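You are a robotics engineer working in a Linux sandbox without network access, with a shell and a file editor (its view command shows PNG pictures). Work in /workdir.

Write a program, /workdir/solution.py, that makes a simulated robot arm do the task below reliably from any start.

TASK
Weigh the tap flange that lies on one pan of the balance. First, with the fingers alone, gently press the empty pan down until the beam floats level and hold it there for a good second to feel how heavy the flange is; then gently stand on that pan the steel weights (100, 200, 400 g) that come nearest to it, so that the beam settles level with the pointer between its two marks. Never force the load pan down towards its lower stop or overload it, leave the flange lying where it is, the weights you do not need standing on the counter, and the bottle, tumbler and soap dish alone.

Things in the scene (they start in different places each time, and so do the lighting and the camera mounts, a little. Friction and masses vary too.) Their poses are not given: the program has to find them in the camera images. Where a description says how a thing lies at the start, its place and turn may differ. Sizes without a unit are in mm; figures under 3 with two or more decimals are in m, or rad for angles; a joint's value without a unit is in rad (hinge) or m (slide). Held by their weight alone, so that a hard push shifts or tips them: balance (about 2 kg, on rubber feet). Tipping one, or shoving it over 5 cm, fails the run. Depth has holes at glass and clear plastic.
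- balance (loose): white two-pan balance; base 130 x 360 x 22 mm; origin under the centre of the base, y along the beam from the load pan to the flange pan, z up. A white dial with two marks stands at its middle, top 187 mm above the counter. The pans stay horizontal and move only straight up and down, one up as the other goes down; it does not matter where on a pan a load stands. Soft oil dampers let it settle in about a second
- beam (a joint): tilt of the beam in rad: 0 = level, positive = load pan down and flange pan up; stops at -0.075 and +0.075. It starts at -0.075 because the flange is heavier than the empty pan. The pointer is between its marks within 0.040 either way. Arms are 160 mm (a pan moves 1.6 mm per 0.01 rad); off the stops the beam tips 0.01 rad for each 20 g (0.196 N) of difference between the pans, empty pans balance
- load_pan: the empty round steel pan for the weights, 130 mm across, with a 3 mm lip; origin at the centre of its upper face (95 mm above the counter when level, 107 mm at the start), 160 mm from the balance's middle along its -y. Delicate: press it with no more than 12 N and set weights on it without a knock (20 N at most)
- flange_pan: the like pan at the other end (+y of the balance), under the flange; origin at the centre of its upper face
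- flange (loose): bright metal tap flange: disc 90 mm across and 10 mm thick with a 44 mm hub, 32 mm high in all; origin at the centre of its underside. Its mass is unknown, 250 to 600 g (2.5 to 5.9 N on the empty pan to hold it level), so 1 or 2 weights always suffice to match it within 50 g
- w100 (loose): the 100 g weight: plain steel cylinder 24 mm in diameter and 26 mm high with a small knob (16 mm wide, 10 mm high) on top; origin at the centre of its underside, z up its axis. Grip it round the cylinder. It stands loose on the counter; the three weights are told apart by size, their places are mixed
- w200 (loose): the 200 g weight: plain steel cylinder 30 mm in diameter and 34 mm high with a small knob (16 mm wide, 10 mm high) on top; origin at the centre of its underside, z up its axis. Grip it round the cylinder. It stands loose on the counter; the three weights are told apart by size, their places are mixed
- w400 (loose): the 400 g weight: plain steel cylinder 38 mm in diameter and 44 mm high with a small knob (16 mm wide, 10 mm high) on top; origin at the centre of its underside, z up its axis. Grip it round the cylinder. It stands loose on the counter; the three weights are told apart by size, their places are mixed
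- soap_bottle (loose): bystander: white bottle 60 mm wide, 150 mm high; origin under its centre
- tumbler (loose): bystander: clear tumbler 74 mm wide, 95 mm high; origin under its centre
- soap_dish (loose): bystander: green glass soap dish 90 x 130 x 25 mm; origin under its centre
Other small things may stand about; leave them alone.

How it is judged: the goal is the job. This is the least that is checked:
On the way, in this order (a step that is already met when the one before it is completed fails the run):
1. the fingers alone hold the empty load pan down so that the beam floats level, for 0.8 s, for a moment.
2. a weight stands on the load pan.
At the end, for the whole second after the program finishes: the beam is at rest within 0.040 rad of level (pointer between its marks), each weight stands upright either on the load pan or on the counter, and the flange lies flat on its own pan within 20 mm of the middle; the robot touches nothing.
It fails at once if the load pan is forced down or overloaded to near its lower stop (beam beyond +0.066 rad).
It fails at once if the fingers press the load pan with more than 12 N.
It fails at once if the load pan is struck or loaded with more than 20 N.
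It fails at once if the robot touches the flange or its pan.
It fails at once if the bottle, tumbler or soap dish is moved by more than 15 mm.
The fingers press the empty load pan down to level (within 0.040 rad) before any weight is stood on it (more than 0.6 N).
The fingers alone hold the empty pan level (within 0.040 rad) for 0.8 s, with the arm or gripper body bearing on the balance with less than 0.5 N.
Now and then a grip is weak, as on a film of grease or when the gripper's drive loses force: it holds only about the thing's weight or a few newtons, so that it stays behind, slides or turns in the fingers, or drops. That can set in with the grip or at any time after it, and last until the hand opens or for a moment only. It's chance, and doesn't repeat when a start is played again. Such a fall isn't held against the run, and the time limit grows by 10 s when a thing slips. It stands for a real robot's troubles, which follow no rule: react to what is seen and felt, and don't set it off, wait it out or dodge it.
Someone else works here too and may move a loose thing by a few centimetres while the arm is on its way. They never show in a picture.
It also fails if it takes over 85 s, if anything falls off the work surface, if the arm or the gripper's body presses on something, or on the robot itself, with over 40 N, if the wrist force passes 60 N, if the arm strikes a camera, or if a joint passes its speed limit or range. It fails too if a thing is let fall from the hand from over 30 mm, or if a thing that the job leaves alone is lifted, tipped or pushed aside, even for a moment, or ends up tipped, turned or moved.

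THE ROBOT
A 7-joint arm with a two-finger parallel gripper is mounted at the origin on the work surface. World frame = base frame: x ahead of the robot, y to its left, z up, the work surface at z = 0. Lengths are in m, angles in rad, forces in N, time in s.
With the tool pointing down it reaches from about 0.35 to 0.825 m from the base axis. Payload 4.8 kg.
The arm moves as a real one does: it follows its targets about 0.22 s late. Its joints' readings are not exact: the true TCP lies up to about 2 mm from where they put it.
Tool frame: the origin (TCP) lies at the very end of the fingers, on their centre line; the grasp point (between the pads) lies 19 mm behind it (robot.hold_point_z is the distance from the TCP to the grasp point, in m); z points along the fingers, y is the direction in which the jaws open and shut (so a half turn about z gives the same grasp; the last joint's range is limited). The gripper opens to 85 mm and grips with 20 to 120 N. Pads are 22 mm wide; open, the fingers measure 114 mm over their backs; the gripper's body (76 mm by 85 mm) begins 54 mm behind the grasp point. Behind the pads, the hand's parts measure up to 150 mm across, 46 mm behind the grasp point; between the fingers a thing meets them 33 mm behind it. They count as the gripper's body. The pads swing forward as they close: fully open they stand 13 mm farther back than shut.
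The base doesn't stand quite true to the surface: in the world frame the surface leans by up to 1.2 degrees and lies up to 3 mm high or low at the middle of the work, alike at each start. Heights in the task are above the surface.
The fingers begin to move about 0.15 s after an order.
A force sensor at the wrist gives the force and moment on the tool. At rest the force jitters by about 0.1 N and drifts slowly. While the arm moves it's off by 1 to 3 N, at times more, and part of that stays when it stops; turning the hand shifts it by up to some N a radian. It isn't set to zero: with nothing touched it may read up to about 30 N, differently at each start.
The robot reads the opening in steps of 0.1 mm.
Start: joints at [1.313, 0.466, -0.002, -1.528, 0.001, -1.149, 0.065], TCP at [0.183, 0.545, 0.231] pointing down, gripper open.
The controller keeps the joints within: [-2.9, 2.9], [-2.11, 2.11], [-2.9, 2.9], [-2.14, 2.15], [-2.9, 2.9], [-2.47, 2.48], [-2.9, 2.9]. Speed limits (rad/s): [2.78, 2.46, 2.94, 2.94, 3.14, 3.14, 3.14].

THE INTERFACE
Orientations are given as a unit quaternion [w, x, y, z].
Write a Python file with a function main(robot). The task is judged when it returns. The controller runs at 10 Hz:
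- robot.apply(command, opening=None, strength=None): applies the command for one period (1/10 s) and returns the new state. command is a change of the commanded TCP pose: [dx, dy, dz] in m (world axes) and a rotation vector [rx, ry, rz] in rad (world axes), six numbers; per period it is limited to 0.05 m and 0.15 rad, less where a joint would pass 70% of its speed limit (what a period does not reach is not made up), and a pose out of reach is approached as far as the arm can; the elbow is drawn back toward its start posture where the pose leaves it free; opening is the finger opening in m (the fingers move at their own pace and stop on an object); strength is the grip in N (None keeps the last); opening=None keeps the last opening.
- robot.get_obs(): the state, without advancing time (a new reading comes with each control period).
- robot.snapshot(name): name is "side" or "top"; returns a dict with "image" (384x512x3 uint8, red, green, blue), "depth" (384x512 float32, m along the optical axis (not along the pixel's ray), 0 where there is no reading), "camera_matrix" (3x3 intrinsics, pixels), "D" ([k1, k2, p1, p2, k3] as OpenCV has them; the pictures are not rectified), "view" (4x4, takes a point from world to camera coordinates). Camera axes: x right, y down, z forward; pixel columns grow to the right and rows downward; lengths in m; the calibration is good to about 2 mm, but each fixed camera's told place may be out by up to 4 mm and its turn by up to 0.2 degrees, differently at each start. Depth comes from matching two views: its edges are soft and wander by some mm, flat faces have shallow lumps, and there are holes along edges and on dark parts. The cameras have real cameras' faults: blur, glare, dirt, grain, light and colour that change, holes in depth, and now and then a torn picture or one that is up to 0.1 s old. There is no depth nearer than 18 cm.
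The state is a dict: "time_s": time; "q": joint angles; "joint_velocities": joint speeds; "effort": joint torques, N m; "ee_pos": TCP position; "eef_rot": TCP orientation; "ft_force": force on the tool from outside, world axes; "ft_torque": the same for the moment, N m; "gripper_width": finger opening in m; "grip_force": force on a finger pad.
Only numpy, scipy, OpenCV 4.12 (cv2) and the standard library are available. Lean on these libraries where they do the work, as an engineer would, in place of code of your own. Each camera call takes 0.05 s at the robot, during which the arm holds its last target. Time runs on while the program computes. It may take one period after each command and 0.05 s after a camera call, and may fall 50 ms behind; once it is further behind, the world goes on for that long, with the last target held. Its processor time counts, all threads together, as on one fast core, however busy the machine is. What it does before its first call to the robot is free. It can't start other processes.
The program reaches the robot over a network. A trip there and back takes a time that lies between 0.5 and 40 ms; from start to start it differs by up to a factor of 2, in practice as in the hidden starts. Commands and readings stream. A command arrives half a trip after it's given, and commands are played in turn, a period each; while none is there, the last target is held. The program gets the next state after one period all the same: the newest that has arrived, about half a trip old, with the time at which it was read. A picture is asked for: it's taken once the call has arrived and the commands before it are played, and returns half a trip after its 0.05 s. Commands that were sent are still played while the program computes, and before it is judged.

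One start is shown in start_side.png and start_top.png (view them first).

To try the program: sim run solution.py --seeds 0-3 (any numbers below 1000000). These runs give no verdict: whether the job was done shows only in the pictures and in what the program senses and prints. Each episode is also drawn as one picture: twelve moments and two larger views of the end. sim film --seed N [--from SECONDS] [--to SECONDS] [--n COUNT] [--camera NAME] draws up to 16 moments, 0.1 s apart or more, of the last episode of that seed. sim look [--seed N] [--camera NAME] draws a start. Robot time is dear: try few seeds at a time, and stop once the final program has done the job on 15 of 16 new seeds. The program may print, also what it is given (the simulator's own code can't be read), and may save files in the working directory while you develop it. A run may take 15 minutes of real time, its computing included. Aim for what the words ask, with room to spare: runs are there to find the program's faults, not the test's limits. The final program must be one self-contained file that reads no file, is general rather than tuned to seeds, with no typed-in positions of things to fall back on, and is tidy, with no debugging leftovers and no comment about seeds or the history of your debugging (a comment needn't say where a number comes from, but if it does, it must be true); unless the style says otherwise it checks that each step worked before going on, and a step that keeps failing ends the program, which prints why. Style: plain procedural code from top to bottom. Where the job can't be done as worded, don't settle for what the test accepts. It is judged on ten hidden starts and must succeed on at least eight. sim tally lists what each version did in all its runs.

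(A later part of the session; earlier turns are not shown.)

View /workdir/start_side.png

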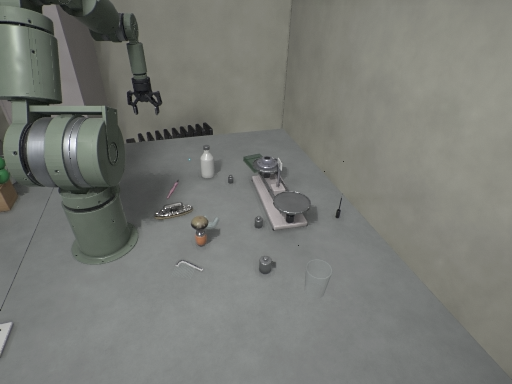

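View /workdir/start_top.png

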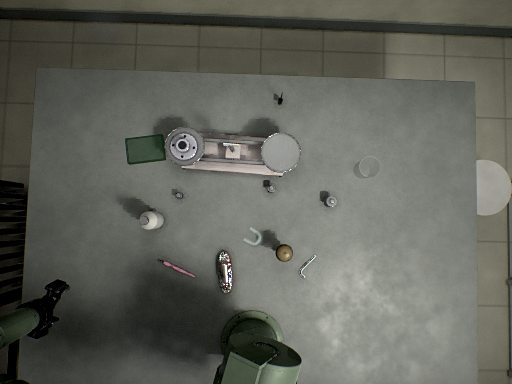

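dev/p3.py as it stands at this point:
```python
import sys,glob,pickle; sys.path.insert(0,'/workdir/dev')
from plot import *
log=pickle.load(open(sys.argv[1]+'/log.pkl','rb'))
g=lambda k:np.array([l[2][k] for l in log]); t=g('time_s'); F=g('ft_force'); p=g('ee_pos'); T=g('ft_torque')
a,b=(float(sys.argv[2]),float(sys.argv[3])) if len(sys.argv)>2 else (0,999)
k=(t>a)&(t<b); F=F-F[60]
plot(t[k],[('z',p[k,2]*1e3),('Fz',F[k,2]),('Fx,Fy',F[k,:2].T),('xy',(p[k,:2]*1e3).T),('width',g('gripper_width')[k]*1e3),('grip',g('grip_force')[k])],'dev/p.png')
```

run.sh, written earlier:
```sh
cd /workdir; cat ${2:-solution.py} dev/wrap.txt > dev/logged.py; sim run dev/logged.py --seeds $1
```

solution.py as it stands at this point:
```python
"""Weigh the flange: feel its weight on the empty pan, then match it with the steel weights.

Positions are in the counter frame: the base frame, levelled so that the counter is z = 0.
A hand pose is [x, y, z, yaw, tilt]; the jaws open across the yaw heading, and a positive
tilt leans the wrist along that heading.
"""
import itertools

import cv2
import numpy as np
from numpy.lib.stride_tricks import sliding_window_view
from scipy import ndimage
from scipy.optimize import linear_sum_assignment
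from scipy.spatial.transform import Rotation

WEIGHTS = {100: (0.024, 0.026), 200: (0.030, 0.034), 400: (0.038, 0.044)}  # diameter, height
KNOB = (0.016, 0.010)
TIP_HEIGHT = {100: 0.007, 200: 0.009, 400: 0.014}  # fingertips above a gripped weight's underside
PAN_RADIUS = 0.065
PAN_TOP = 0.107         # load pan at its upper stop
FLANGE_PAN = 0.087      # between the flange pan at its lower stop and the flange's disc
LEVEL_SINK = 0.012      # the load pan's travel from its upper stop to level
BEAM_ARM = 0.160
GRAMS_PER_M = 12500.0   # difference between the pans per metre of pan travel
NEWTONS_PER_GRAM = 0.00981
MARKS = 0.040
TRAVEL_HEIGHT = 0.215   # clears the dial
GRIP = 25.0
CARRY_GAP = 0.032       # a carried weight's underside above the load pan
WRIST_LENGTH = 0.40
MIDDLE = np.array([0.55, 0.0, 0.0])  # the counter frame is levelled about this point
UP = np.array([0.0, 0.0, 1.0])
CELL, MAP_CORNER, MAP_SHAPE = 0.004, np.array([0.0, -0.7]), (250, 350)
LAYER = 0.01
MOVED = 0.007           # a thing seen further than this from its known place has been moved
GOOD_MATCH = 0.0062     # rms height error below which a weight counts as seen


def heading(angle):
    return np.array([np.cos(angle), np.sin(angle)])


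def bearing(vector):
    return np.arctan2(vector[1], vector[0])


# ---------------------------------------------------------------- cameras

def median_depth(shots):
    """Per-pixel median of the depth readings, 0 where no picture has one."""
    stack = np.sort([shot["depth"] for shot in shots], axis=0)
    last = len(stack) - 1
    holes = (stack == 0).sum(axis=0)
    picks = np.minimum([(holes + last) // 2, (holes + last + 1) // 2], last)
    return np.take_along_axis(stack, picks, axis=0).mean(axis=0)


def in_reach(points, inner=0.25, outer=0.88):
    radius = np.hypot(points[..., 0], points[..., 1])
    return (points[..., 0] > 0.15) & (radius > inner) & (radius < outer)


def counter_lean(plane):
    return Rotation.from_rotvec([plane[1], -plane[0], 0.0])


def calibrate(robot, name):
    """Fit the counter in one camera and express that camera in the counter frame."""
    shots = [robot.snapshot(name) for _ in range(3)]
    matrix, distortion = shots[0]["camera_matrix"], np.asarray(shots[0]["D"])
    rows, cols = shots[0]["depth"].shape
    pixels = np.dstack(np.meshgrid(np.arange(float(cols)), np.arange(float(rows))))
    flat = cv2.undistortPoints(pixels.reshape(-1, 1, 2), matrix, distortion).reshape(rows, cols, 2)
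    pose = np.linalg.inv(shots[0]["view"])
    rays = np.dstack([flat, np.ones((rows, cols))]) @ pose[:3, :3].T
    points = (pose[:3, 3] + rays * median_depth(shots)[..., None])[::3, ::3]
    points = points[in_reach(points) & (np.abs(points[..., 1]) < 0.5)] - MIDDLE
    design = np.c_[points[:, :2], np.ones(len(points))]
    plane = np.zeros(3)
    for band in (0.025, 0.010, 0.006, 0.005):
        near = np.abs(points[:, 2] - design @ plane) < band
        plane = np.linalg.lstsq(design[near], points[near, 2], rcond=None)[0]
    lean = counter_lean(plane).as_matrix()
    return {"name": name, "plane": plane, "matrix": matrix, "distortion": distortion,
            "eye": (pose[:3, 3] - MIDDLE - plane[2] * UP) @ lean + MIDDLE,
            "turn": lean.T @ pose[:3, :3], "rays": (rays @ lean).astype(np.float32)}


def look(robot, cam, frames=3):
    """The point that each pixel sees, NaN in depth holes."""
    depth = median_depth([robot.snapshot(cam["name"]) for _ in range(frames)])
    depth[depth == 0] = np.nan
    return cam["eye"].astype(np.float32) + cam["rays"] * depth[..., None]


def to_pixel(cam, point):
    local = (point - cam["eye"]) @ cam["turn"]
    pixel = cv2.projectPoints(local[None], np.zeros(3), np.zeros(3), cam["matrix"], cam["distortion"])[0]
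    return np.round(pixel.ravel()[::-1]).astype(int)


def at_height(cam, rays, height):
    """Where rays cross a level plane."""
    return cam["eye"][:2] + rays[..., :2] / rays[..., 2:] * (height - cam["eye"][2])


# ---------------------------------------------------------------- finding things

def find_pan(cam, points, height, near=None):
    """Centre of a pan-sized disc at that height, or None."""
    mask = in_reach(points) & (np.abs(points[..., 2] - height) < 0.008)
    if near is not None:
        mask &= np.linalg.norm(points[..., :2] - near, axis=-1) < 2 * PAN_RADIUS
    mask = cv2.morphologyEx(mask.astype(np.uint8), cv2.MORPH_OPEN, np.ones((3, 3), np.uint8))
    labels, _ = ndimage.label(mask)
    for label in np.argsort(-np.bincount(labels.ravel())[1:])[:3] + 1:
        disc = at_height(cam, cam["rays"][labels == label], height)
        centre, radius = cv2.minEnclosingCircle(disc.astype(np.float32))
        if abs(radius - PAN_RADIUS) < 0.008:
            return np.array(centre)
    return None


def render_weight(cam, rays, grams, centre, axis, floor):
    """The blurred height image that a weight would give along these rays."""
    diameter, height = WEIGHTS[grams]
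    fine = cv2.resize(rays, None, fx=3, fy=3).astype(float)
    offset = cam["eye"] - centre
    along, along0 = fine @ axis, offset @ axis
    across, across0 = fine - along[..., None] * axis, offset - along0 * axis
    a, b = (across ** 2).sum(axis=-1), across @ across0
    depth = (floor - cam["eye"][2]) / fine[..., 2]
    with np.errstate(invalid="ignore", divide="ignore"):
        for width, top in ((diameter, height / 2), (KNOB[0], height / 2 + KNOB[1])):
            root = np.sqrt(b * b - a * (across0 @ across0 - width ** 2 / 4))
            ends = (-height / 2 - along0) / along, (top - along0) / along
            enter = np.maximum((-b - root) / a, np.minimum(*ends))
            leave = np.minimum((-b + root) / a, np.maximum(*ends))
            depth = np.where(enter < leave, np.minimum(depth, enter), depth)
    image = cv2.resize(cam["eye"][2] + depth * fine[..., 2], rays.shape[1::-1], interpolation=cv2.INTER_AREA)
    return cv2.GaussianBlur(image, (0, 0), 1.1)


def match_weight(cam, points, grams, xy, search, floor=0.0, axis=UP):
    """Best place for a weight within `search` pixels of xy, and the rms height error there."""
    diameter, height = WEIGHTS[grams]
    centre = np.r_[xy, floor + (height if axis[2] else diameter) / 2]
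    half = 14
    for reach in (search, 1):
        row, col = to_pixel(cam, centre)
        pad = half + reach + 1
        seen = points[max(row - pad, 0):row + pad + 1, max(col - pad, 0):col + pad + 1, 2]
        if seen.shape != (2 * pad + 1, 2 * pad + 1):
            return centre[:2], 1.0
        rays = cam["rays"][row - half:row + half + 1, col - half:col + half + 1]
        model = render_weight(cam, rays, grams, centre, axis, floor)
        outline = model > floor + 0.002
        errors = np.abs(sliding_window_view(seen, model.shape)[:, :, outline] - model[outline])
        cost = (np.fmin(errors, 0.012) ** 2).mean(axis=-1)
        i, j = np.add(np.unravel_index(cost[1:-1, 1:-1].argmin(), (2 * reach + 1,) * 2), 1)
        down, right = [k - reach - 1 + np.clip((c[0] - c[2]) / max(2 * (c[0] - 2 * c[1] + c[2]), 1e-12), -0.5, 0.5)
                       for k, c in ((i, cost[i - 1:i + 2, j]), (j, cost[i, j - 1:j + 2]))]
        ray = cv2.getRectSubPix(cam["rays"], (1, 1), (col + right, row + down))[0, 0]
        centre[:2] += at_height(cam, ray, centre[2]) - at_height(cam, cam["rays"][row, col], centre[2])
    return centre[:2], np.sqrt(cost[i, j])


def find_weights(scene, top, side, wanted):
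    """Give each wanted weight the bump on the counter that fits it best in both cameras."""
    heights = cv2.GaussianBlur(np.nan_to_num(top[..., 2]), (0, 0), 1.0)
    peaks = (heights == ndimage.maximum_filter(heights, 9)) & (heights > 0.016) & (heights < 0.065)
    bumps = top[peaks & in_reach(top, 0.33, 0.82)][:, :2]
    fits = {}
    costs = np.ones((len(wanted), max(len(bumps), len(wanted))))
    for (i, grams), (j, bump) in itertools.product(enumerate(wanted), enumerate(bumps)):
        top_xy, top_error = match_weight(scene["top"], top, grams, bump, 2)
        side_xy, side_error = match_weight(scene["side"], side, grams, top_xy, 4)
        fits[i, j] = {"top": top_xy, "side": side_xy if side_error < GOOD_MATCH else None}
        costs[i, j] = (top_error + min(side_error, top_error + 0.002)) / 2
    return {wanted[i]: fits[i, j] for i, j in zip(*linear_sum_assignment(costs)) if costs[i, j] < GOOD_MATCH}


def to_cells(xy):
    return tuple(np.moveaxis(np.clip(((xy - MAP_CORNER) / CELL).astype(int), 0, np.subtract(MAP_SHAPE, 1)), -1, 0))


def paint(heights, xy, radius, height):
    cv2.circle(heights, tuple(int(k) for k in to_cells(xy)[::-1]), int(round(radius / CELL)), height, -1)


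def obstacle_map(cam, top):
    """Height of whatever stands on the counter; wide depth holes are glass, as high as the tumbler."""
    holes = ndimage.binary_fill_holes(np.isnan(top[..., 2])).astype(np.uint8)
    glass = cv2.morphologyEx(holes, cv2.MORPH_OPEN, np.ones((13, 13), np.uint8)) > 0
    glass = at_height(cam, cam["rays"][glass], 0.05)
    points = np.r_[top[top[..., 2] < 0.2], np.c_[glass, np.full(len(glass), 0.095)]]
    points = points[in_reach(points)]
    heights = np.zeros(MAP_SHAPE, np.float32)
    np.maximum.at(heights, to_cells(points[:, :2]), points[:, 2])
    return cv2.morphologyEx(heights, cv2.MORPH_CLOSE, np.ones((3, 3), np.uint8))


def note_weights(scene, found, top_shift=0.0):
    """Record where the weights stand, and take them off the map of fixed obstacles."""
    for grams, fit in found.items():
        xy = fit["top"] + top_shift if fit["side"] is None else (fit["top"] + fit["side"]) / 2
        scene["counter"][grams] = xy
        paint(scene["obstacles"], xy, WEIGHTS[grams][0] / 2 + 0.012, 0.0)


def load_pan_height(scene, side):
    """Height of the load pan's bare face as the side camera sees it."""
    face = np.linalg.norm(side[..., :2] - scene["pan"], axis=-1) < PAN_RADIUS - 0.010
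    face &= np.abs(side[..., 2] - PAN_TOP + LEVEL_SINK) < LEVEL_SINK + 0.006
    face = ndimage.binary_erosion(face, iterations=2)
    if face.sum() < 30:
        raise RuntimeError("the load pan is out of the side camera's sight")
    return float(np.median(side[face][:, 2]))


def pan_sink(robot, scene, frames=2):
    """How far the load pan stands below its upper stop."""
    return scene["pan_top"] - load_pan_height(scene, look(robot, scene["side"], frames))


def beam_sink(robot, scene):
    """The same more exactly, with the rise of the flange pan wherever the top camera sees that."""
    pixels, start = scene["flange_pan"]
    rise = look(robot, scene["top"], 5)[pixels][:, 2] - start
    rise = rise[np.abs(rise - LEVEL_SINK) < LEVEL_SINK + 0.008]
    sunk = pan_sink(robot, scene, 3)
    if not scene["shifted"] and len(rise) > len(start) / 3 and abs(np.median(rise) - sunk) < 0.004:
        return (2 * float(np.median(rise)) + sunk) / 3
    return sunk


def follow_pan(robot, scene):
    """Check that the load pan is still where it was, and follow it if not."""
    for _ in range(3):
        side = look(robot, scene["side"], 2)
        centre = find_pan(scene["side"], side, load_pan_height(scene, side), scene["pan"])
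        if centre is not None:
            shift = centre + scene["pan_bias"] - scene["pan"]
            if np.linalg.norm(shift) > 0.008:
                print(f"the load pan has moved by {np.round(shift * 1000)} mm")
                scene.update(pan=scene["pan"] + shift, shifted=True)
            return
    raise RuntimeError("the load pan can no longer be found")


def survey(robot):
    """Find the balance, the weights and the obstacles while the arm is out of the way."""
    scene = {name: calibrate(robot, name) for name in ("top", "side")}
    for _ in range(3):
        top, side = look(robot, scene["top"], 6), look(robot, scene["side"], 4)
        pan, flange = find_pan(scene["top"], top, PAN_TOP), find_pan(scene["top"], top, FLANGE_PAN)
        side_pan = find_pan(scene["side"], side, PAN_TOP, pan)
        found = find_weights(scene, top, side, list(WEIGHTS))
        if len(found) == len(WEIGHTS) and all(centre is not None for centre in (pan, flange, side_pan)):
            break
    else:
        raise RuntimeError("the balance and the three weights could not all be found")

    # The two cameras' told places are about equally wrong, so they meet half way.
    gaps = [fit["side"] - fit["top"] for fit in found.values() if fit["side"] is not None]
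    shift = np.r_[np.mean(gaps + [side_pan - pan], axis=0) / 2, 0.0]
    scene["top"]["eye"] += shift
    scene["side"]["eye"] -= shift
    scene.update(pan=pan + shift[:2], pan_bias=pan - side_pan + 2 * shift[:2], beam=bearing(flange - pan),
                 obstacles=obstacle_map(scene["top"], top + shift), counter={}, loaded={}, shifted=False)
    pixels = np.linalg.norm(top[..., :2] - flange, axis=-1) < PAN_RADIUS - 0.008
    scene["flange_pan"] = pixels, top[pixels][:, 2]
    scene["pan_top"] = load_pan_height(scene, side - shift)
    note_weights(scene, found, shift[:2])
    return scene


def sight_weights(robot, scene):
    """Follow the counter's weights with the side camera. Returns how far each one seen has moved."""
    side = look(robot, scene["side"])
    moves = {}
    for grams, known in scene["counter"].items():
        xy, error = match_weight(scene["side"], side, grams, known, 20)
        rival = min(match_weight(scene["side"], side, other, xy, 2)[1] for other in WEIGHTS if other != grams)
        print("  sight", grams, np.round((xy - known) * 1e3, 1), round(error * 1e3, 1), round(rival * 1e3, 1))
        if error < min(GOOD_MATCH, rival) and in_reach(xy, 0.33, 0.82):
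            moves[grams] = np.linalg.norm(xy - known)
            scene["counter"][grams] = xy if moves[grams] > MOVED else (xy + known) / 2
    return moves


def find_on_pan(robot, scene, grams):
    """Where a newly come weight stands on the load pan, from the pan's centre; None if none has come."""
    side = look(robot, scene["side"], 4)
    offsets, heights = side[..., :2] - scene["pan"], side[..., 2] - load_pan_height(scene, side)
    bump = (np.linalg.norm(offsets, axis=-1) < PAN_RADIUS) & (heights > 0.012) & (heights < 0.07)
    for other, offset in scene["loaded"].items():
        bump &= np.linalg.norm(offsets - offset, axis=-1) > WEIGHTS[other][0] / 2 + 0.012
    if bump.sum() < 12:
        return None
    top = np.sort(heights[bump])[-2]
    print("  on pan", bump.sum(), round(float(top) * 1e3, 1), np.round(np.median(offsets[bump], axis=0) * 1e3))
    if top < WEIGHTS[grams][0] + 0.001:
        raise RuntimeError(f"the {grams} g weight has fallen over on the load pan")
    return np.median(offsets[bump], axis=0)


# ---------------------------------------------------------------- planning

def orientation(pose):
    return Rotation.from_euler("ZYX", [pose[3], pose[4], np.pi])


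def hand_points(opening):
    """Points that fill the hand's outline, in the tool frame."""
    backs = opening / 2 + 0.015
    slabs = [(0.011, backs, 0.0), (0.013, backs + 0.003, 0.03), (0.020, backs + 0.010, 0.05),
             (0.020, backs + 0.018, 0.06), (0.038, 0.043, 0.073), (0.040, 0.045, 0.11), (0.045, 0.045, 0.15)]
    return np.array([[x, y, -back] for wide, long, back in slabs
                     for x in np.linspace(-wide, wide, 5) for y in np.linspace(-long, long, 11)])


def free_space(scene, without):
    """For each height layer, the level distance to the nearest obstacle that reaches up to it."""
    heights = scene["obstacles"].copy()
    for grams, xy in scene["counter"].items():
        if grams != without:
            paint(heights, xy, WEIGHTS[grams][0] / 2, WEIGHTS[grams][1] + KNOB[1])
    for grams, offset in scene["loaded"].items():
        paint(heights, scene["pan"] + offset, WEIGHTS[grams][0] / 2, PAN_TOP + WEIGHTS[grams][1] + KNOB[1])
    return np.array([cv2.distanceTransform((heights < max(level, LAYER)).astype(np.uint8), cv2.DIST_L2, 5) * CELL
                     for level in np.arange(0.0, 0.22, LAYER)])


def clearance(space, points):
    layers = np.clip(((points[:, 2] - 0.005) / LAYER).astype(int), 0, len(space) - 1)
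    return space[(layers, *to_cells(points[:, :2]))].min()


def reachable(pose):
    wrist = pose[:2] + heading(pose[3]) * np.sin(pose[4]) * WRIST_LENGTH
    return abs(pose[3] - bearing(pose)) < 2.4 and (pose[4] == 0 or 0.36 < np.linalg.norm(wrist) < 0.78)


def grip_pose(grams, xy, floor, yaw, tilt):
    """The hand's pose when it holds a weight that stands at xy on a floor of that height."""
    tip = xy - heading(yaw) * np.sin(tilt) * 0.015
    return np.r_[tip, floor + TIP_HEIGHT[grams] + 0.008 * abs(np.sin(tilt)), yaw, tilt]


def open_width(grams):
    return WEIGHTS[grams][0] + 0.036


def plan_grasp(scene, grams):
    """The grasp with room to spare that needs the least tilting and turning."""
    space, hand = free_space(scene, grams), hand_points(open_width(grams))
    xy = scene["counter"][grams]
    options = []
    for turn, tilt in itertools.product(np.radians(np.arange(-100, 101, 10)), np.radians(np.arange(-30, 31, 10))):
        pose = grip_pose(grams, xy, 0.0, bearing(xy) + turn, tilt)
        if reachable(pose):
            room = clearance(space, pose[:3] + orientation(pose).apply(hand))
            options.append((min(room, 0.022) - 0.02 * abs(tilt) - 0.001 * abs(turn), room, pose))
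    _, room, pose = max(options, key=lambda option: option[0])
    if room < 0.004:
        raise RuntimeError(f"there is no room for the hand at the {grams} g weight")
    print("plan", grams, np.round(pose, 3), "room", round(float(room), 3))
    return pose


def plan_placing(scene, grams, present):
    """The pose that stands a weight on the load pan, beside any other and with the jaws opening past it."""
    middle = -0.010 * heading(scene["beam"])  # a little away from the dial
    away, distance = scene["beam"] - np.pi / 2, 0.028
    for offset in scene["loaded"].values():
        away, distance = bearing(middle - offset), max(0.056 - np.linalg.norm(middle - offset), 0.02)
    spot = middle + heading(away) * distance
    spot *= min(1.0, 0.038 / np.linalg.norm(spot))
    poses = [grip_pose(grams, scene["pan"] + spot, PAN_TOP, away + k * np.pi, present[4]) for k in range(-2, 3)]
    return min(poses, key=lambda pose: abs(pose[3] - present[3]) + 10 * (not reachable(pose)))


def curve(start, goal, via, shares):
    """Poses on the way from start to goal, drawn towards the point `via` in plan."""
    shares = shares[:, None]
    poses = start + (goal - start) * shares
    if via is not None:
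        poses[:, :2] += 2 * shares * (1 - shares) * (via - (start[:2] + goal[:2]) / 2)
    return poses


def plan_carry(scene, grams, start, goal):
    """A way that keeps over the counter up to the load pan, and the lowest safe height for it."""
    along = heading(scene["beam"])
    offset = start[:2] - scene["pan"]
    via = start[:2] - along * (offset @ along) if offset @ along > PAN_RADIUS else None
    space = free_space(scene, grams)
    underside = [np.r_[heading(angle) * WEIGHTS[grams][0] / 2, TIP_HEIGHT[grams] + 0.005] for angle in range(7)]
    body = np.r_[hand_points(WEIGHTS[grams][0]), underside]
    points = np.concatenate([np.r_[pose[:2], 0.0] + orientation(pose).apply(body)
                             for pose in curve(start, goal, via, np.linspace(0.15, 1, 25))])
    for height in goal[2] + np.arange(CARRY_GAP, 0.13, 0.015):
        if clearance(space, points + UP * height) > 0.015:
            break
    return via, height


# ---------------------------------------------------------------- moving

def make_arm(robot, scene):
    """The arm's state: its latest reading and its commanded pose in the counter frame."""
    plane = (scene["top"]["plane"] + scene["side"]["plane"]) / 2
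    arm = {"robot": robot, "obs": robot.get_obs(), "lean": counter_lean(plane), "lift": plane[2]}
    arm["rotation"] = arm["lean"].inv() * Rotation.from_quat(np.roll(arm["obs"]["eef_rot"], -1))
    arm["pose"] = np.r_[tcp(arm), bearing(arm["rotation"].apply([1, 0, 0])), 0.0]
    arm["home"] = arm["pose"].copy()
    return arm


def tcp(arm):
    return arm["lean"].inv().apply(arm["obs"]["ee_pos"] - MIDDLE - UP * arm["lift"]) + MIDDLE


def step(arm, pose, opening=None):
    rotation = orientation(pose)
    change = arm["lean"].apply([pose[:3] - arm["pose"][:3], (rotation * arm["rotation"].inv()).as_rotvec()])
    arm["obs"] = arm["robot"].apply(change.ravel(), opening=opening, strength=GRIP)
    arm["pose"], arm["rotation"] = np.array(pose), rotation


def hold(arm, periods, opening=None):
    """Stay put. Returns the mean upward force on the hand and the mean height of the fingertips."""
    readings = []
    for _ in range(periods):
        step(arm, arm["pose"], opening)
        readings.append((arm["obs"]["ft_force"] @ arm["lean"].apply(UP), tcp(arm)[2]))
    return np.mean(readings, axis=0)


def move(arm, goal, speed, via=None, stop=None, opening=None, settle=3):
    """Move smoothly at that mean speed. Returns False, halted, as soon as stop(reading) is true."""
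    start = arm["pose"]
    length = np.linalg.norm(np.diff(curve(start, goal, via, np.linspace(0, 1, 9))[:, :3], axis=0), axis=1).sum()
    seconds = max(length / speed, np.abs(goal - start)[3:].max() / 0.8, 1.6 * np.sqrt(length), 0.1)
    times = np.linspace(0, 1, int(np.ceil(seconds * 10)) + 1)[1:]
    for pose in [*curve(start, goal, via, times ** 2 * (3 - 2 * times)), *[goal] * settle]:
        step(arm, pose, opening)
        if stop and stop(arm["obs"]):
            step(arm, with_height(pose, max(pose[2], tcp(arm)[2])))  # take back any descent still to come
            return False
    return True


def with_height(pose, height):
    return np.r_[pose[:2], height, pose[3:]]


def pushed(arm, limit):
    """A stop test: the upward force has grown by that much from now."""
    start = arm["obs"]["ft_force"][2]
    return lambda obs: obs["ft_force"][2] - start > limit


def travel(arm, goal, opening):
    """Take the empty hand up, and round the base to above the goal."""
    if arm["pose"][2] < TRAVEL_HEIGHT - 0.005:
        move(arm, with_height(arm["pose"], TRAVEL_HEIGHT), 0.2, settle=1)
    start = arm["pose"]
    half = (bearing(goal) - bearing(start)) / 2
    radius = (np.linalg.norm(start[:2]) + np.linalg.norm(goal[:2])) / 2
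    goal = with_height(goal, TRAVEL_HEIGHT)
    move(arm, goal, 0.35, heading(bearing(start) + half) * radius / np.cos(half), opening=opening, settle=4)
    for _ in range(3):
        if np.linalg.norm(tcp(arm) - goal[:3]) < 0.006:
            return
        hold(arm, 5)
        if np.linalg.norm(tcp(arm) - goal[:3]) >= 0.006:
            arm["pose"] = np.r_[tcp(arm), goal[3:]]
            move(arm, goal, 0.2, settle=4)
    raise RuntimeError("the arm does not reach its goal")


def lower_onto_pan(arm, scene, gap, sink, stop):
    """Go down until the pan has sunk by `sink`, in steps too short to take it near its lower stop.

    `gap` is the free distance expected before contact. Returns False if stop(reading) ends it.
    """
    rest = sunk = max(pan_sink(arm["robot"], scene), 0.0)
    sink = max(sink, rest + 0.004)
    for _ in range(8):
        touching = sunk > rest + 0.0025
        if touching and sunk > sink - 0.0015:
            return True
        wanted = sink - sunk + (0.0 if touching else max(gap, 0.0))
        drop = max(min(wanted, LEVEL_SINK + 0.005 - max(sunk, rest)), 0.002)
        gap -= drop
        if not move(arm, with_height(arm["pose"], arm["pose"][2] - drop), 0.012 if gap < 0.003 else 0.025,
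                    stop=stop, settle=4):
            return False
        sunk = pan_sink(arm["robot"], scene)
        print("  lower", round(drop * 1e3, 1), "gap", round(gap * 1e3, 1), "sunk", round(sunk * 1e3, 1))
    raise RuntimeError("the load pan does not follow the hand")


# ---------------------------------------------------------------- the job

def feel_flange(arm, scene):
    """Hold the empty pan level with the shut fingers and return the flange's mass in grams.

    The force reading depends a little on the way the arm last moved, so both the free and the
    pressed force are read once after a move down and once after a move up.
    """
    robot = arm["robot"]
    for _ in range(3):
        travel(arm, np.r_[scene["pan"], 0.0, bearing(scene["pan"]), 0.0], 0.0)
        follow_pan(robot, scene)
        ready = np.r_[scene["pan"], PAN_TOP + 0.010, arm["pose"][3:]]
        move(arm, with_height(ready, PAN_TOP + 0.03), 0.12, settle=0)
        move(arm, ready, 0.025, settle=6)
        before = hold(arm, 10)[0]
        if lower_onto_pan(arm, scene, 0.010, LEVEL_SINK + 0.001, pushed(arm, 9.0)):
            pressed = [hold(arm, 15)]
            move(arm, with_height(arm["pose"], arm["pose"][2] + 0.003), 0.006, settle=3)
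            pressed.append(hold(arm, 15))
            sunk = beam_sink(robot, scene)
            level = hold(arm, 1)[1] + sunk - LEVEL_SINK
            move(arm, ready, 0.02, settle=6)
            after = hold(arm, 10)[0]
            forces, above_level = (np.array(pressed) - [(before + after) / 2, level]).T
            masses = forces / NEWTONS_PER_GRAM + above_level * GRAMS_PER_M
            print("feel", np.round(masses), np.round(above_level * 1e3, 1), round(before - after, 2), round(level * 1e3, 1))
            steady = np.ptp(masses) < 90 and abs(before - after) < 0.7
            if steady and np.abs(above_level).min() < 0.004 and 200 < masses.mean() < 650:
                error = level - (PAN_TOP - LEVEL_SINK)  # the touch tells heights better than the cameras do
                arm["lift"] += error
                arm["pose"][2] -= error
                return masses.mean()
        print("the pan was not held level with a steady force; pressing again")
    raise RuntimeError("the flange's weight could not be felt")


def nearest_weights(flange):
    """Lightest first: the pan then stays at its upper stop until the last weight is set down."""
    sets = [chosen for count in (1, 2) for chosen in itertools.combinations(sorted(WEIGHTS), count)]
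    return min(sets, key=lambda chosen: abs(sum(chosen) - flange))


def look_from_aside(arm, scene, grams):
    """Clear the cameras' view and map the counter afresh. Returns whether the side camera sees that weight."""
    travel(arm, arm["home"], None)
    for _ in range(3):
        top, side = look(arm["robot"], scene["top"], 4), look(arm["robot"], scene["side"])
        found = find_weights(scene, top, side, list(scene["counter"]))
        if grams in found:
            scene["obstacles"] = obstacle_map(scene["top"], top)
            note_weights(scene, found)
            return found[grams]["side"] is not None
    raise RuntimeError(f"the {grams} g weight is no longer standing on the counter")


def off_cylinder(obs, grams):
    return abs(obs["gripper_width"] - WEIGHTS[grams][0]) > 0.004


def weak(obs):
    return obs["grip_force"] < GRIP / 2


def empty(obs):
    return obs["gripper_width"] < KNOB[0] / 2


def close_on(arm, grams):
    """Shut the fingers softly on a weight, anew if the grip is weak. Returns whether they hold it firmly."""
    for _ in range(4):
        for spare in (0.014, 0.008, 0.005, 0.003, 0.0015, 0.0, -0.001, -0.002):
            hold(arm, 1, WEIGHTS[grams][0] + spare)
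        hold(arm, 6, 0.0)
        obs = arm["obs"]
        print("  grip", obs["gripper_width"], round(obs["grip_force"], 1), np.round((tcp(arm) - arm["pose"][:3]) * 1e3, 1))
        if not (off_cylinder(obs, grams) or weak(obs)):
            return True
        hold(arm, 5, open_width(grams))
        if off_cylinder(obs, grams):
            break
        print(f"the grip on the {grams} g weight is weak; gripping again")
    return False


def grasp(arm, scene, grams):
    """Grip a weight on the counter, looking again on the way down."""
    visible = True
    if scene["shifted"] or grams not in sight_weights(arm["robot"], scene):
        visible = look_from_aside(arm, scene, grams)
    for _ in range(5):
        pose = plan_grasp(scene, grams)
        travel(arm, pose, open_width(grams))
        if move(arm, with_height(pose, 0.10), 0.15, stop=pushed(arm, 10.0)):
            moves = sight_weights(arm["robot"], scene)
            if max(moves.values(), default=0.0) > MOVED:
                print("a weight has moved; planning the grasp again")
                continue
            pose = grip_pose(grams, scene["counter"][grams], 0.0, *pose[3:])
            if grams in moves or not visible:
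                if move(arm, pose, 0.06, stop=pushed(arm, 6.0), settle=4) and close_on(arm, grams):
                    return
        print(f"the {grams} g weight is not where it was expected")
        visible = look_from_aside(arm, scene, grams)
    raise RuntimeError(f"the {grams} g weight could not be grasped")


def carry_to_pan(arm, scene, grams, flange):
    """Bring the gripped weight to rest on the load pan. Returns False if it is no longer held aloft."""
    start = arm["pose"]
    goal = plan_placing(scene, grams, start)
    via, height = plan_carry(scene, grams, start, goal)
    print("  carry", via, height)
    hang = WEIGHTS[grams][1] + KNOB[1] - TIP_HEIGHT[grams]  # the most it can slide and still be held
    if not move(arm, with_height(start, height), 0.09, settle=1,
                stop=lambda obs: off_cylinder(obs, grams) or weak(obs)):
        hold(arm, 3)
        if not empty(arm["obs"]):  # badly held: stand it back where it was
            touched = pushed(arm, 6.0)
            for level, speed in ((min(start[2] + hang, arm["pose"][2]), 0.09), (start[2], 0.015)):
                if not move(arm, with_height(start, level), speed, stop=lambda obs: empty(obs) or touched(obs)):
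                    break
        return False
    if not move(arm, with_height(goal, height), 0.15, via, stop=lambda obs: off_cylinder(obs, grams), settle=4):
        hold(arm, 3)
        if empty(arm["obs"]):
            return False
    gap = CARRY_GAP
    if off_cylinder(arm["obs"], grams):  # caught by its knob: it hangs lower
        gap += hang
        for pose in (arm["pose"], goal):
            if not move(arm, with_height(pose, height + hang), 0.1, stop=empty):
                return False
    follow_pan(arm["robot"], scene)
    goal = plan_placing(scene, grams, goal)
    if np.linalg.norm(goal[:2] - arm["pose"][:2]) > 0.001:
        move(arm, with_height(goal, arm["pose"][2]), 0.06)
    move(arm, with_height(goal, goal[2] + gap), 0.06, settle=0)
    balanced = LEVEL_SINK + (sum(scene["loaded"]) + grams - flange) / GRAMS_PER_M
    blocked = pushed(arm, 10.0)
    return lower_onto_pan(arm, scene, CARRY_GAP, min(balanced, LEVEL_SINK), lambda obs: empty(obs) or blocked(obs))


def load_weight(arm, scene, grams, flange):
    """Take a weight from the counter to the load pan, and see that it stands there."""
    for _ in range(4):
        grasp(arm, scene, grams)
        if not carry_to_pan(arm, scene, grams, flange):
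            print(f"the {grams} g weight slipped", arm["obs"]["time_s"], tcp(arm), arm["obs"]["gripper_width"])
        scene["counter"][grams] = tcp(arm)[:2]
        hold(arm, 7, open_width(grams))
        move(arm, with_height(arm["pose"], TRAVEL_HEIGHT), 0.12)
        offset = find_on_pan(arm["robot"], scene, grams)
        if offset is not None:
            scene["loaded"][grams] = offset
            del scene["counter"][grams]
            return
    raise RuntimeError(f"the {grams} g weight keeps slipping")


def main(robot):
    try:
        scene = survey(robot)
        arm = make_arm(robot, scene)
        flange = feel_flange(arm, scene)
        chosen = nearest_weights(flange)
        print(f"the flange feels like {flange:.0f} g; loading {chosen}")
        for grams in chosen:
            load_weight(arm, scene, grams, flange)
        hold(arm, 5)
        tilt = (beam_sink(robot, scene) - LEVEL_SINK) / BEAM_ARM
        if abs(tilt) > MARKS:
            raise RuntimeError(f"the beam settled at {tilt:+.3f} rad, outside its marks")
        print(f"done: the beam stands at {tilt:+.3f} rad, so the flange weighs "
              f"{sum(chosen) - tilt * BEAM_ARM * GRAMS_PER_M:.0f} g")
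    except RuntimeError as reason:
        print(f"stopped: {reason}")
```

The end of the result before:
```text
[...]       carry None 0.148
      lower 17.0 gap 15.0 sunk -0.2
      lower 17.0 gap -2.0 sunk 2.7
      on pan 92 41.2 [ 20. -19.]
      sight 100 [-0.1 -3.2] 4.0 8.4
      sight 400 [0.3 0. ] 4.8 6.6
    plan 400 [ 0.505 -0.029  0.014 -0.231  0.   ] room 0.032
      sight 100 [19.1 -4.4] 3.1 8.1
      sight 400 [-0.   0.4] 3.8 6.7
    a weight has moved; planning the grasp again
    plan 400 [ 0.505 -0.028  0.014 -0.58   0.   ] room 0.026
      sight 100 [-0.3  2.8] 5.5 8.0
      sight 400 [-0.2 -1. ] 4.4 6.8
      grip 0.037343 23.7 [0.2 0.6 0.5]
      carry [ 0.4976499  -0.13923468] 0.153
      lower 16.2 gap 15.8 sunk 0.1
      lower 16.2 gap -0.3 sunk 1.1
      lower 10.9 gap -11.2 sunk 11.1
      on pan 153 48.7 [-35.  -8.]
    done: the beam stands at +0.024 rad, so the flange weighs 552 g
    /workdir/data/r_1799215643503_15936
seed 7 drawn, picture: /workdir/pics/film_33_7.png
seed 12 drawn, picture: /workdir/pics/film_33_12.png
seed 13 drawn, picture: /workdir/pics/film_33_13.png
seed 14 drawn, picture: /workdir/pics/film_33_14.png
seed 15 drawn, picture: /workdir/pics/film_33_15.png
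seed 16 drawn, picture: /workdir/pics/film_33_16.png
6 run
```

```bash
cd /workdir; python3 dev/p3.py data/r_1799215567342_1048 20 38; cp dev/p.png dev/a.png;  python3 dev/p3.py data/r_1799215637311_15774 20 36; cp dev/p.png dev/b.png; python3 dev/p3.py data/r_1799215643503_15936 20 58; python3 -c "
import cv2,numpy as np
r=[0,1,4,5]
f=lambda n:np.vstack([cv2.imread(n)[190*k:190*k+190] for k in r])
cv2.imwrite('dev/p.png',cv2.resize(np.vstack([f('dev/a.png'),f('dev/b.png'),f('dev/p.png')]),None,fx=.9,fy=.75,interpolation=cv2.INTER_AREA))"
```

View /workdir/dev/p.png

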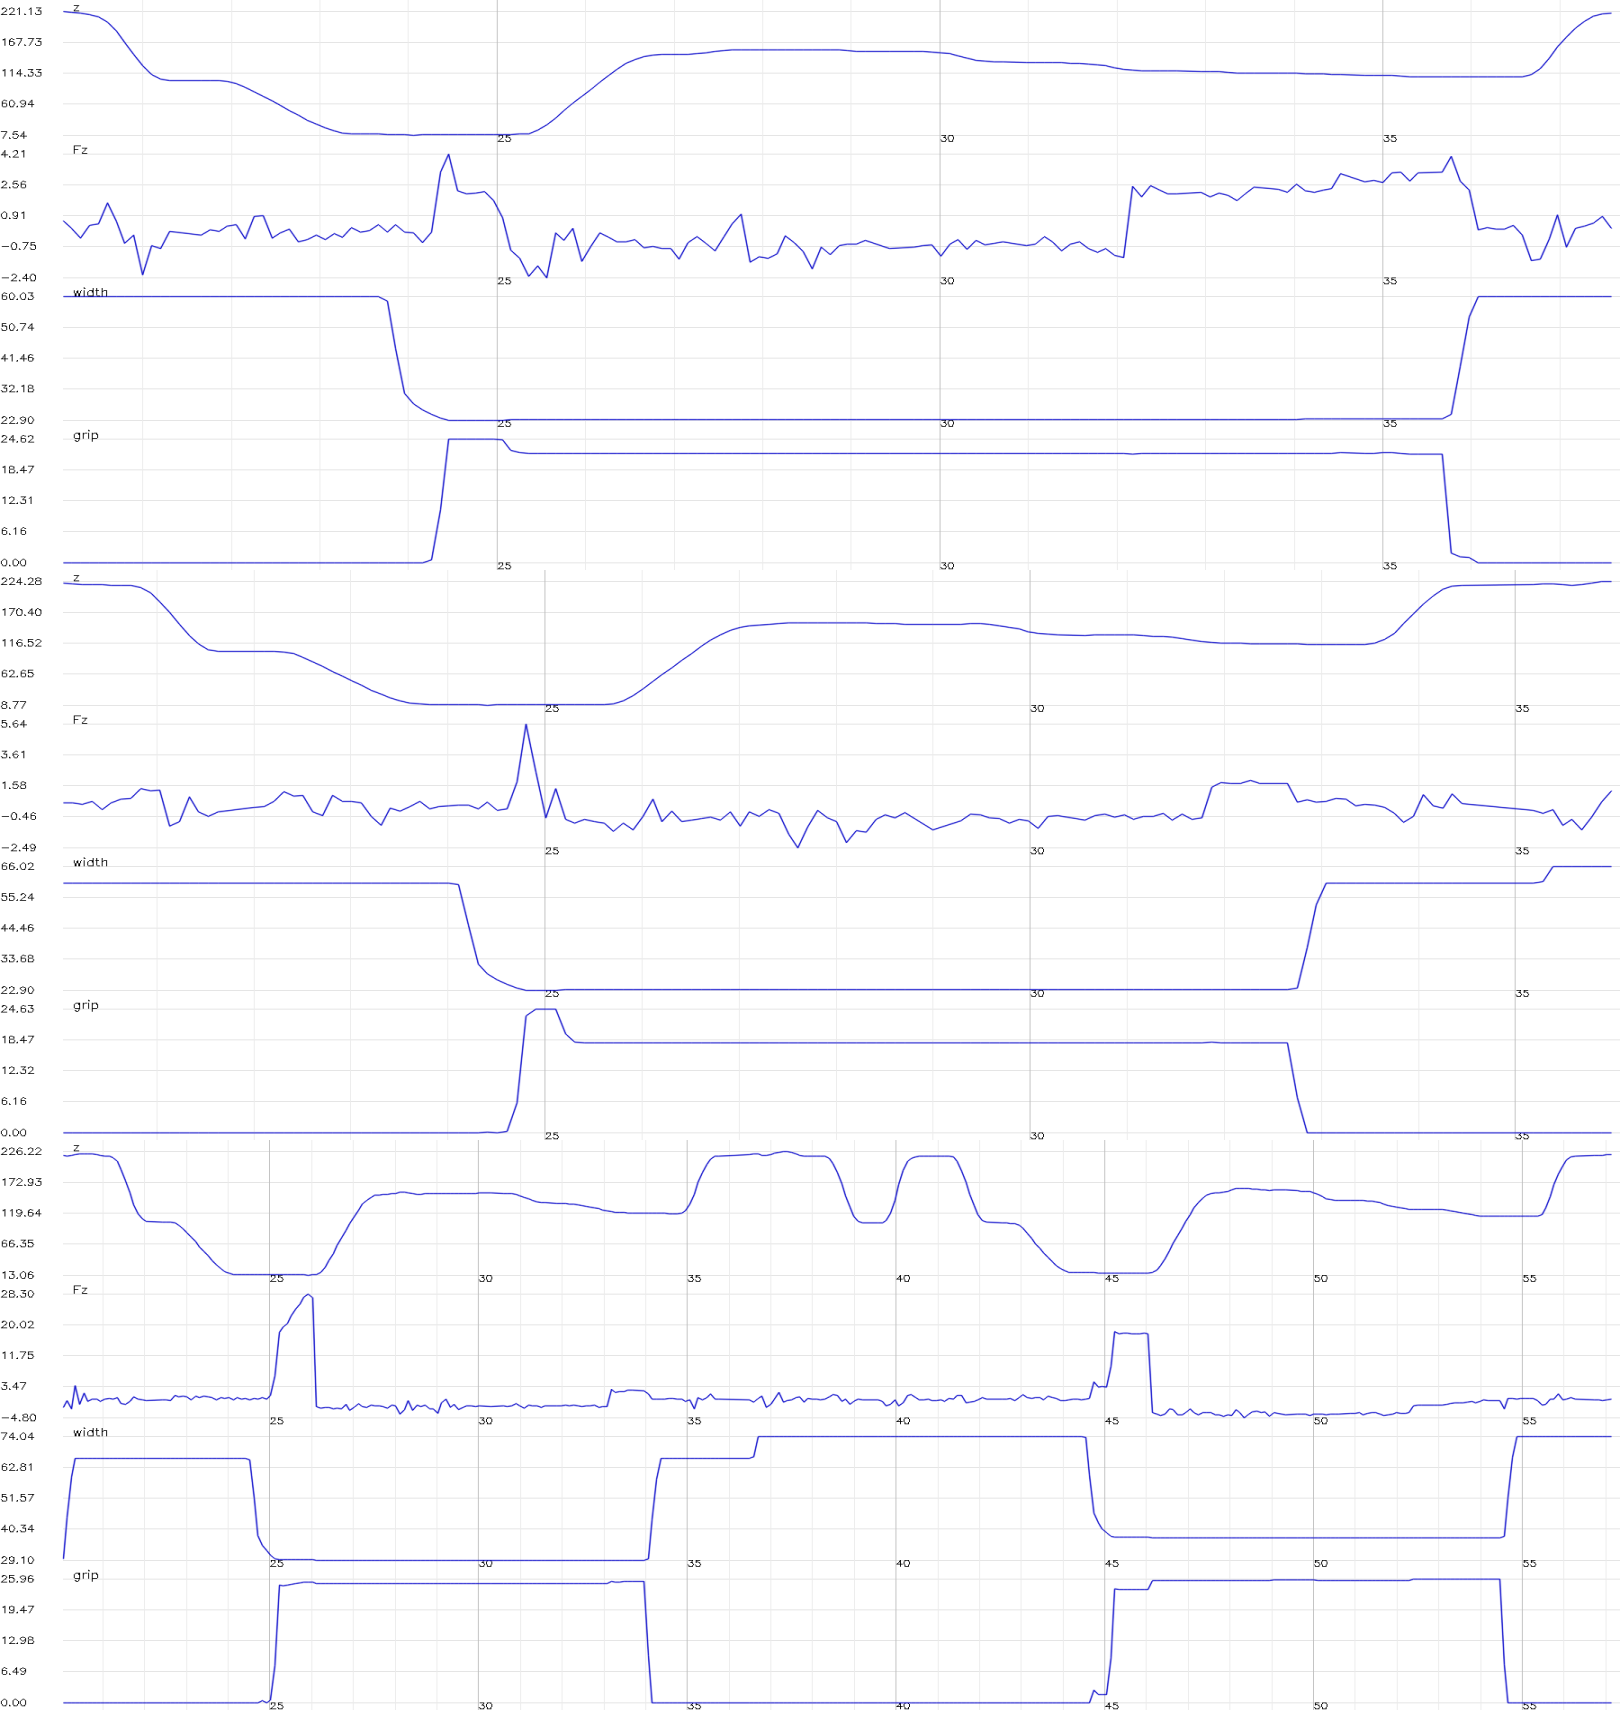

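```bash
cd /workdir; python3 - <<'E'
s=open('solution.py').read()
def rep(a,b):
    global s
    assert s.count(a)==1,(a,s.count(a)); s=s.replace(a,b)
def between(a,b,new):
    global s
    i=s.index(a); j=s.index(b,i) if b else len(s); s=s[:i]+new+s[j:]
rep('GRIP = 25.0','SOFT_GRIP, FIRM_GRIP = 20.0, 55.0')
rep('strength=GRIP','strength=arm["grip"]')
rep('"lift": plane[2]}','"lift": plane[2],\n           "grip": SOFT_GRIP}')
rep('obs["grip_force"] < GRIP / 2','obs["grip_force"] < 0.8 * FIRM_GRIP')
rep('LEVEL_SINK + 0.001, pushed','LEVEL_SINK + 0.0005, pushed')
rep('arm["pose"][2] + 0.003), 0.006','arm["pose"][2] + 0.004), 0.008')
between('def close_on','def grasp','''def put_back(arm, pose, grams):
    """Stand a badly held weight back on the counter, feeling for it since it may hang low, and let go."""
    arm["grip"] = SOFT_GRIP
    touched = pushed(arm, 6.0)
    for height, speed in ((min(pose[2] + hang(grams), arm["pose"][2]), 0.09), (pose[2], 0.015)):
        if not move(arm, with_height(pose, height), speed, settle=2, stop=lambda obs: empty(obs) or touched(obs)):
            break
    hold(arm, 6, open_width(grams))


def close_on(arm, grams):
    """Grip a weight and raise it just off the counter, anew if the grip is weak. Returns whether it is firm.

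    The grip is tightened only in the air, because closing pads push a standing weight onto the counter.
    """
    pose = arm["pose"]
    for _ in range(4):
        arm["grip"] = SOFT_GRIP
        for spare in (0.014, 0.008, 0.005, 0.003, 0.0015, 0.0, -0.001):
            hold(arm, 1, WEIGHTS[grams][0] + spare)
        hold(arm, 3, 0.0)
        if off_cylinder(arm["obs"], grams):
            hold(arm, 5, open_width(grams))
            return False
        move(arm, with_height(pose, pose[2] + 0.007), 0.02, settle=1)
        arm["grip"] = FIRM_GRIP
        hold(arm, 5)
        obs = arm["obs"]
        print("  grip", obs["gripper_width"], round(obs["grip_force"], 1), np.round((tcp(arm) - arm["pose"][:3]) * 1e3, 1))
        if not (off_cylinder(obs, grams) or weak(obs)):
            return True
        print(f"the grip on the {grams} g weight is weak; gripping again")
        put_back(arm, pose, grams)
        if not move(arm, pose, 0.02, settle=1, stop=pushed(arm, 6.0)):
            return False
    return False


''')
rep('''def off_cylinder''','''def hang(grams):
    """How far a weight can slide down and still be held, by its knob."""
    return WEIGHTS[grams][1] + KNOB[1] - TIP_HEIGHT[grams]


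def off_cylinder''')
rep('''    """Grip a weight on the counter, looking again on the way down."""''','''    """Pick a weight up from the counter, looking again on the way down. Returns the pose it was gripped in."""''')
rep('''close_on(arm, grams):
                    return
''','''close_on(arm, grams):
                    return pose
''')
between('def carry_to_pan','    follow_pan(arm["robot"], scene)\n    goal','''def carry_to_pan(arm, scene, grams, start, flange):
    """Bring the weight gripped at `start` to rest on the load pan. Returns False if it slips away first."""
    goal = plan_placing(scene, grams, start)
    via, height = plan_carry(scene, grams, start, goal)
    print("  carry", via, height)
    if not move(arm, with_height(start, height), 0.09, settle=1,
                stop=lambda obs: off_cylinder(obs, grams) or weak(obs)):
        hold(arm, 3)
        if not empty(arm["obs"]):
            put_back(arm, start, grams)
        return False
    gap = CARRY_GAP
    if not move(arm, with_height(goal, height), 0.15, via, stop=lambda obs: off_cylinder(obs, grams), settle=4):
        hold(arm, 3)
        gap += hang(grams)  # unless it has dropped, the fingers have caught its knob
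        for pose in (arm["pose"], goal):
            if empty(arm["obs"]) or not move(arm, with_height(pose, height + hang(grams)), 0.1, stop=empty):
                return False
''')
rep('''        grasp(arm, scene, grams)
        if not carry_to_pan(arm, scene, grams, flange):''','''        start = grasp(arm, scene, grams)
        if not carry_to_pan(arm, scene, grams, start, flange):''')
rep('''    if bump.sum() < 12:
        return None
''','''    bump = ndimage.binary_opening(bump, np.ones((3, 3)))
    if not bump.any():
        return None
''')
open('solution.py','w').write(s)
E
bash dev/run.sh 17-24 | tee dev/out.txt | grep -v -e sight -e lower -e carry -e drawn
```

```text
seed 17: ran (59.33 s, 0.08 s of it while the program computed)
  peaks (forces smoothed over 0.04 s; joint_speed as a share of its limit): {'wrist_N': 11.36, 'joint_speed': 0.27}
  printed:
    feel [363. 334.] [-1.3  3.1] -0.04 94.3
    the flange feels like 349 g; loading (100, 200)
    plan 100 [ 0.322 -0.289  0.007 -0.732  0.   ] room 0.108
      grip 0.021721 56.3 [-0.2  1.4  0.4]
      on pan 47 33.8 [ 26. -12.]
    plan 200 [0.396 0.156 0.009 0.375 0.   ] room 0.088
      grip 0.028141 57.6 [0.6 0.7 1.2]
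      on pan 95 39.6 [-33.  -9.]
    done: the beam stands at -0.026 rad, so the flange weighs 352 g
    /workdir/data/r_1799215810705_29150
seed 18: ran (59.38 s, 0.09 s of it while the program computed)
  peaks (forces smoothed over 0.04 s; joint_speed as a share of its limit): {'wrist_N': 4.95, 'joint_speed': 0.29}; upsets: ['w100 was moved 35 mm at 20.8 s']
  printed:
    feel [295. 281.] [-1.8  2.8] 0.05 97.4
    the flange feels like 288 g; loading (100, 200)
    plan 100 [ 0.419 -0.143  0.007 -0.329  0.   ] room 0.046
    a weight has moved; planning the grasp again
    plan 100 [ 0.448 -0.127  0.007 -0.277  0.   ] room 0.06
      grip 0.021721 56.3 [0.5 0.5 1. ]
      on pan 44 29.7 [ 29. -13.]
    plan 200 [0.501 0.168 0.009 0.324 0.   ] room 0.062
      grip 0.028141 57.6 [0.5 0.6 1.2]
      on pan 85 42.6 [-27.  -9.]
    done: the beam stands at +0.003 rad, so the flange weighs 295 g
    /workdir/data/r_1799215814266_29152
seed 19: ran (38.32 s, 0.08 s of it while the program computed)
  peaks (forces smoothed over 0.04 s; joint_speed as a share of its limit): {'wrist_N': 11.73, 'joint_speed': 0.25}
  printed:
    feel [423. 429.] [-1.2  3.3] 0.24 96.5
    the flange feels like 426 g; loading (400,)
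    plan 400 [ 0.437 -0.16   0.014 -0.352  0.   ] room 0.051
      grip 0.036487 59.3 [-1.6  1.1  0.4]
      on pan 127 49.9 [ 20. -22.]
    done: the beam stands at -0.004 rad, so the flange weighs 409 g
    /workdir/data/r_1799215783269_29154
seed 20: ran (57.13 s, 0.12 s of it while the program computed)
  peaks (forces smoothed over 0.04 s; joint_speed as a share of its limit): {'wrist_N': 10.37, 'joint_speed': 0.3}; upsets: ['w100 was moved 26 mm at 4.3 s']
  printed:
    feel [528. 513.] [-1.5 -1.5] 0.14 93.6
    the flange feels like 521 g; loading (100, 400)
    plan 100 [ 0.394 -0.186  0.007 -0.441  0.   ] room 0.039
      grip 0.021828 56.3 [0.6 0.4 1.1]
      on pan 60 33.1 [ 28. -15.]
    plan 400 [ 0.433 -0.071  0.014 -0.162  0.   ] room 0.044
      grip 0.036487 59.4 [0.6 0.4 1.1]
      on pan 173 52.1 [-28. -16.]
    done: the beam stands at -0.009 rad, so the flange weighs 518 g
    /workdir/data/r_1799215808942_29155
seed 21: ran (77.04 s, 0.18 s of it while the program computed)
  peaks (forces smoothed over 0.04 s; joint_speed as a share of its limit): {'wrist_N': 15.62, 'joint_speed': 0.27}
  printed:
    feel [335. 316.] [-1.1  3.4] 0.08 96.6
    the flange feels like 325 g; loading (100, 200)
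    plan 100 [0.536 0.186 0.007 0.334 0.   ] room 0.066
    the 100 g weight is not where it was expected
    plan 100 [0.535 0.188 0.007 0.338 0.   ] room 0.066
      grip 0.023754 2.8 [0.3 0.5 1.1]
    the grip on the 100 g weight is weak; gripping again
      grip 0.022577 32.1 [-0.4  0.1  0.8]
    the grip on the 100 g weight is weak; gripping again
      grip 0.021721 56.1 [1.  1.1 1.3]
      on pan 68 36.8 [ 21. -15.]
    plan 200 [ 0.556 -0.006  0.009 -0.01   0.   ] room 0.034
      grip 0.028248 57.6 [0.5 0.5 1.2]
      on pan 102 42.4 [-33.  -6.]
    done: the beam stands at -0.006 rad, so the flange weighs 313 g
    /workdir/data/r_1799215894269_8745
seed 22: ran (58.58 s, 0.08 s of it while the program computed)
  peaks (forces smoothed over 0.04 s; joint_speed as a share of its limit): {'wrist_N': 11.79, 'joint_speed': 0.34}
  printed:
    feel [290. 278.] [-0.9  3.6] 0.02 92.1
    the flange feels like 284 g; loading (100, 200)
    plan 100 [0.498 0.184 0.007 0.353 0.   ] room 0.026
      grip 0.021721 56.2 [0.5 0.5 1.2]
      on pan 48 32.4 [ 26. -15.]
    plan 200 [ 0.469 -0.174  0.009 -0.355  0.   ] room 0.041
      grip 0.028141 57.5 [-1.1  0.7  0.3]
      on pan 96 41.0 [-32. -12.]
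    done: the beam stands at +0.010 rad, so the flange weighs 281 g
    /workdir/data/r_1799215889264_13562
seed 23: ran (56.28 s, 0.15 s of it while the program computed)
  peaks (forces smoothed over 0.04 s; joint_speed as a share of its limit): {'wrist_N': 4.76, 'joint_speed': 0.38}; upsets: ['w100 was moved 27 mm at 3.2 s']
  printed:
    feel [329. 305.] [-0.6  4. ] 0.02 96.4
    the flange feels like 317 g; loading (100, 200)
    plan 100 [0.53  0.034 0.007 0.063 0.   ] room 0.037
      grip 0.021721 56.4 [0.5 0.5 1.2]
      on pan 57 33.9 [ 31. -19.]
    plan 200 [ 0.405 -0.145  0.009 -0.343  0.   ] room 0.037
      grip 0.028141 57.7 [0.5 0.3 1.1]
      on pan 82 41.2 [-22. -10.]
    done: the beam stands at -0.004 rad, so the flange weighs 308 g
    /workdir/data/r_1799215889289_14028
seed 24: ran (59.13 s, 0.12 s of it while the program computed)
  peaks (forces smoothed over 0.04 s; joint_speed as a share of its limit): {'wrist_N': 10.33, 'joint_speed': 0.35}; upsets: ['w100 was moved 35 mm at 5.3 s']
  printed:
    feel [344. 319.] [-1.   3.3] 0.15 99.6
    the flange feels like 332 g; loading (100, 200)
    plan 100 [ 0.449 -0.14   0.007 -0.302  0.   ] room 0.074
      grip 0.021721 56.3 [0.5 0.4 1.1]
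      on pan 40 30.3 [ 28. -11.]
    plan 200 [0.366 0.216 0.009 0.533 0.   ] room 0.038
      grip 0.028141 57.6 [0.5 0.7 1.2]
      on pan 85 39.7 [-31. -12.]
    done: the beam stands at -0.007 rad, so the flange weighs 314 g
    /workdir/data/r_1799215896105_14906
8 run
```

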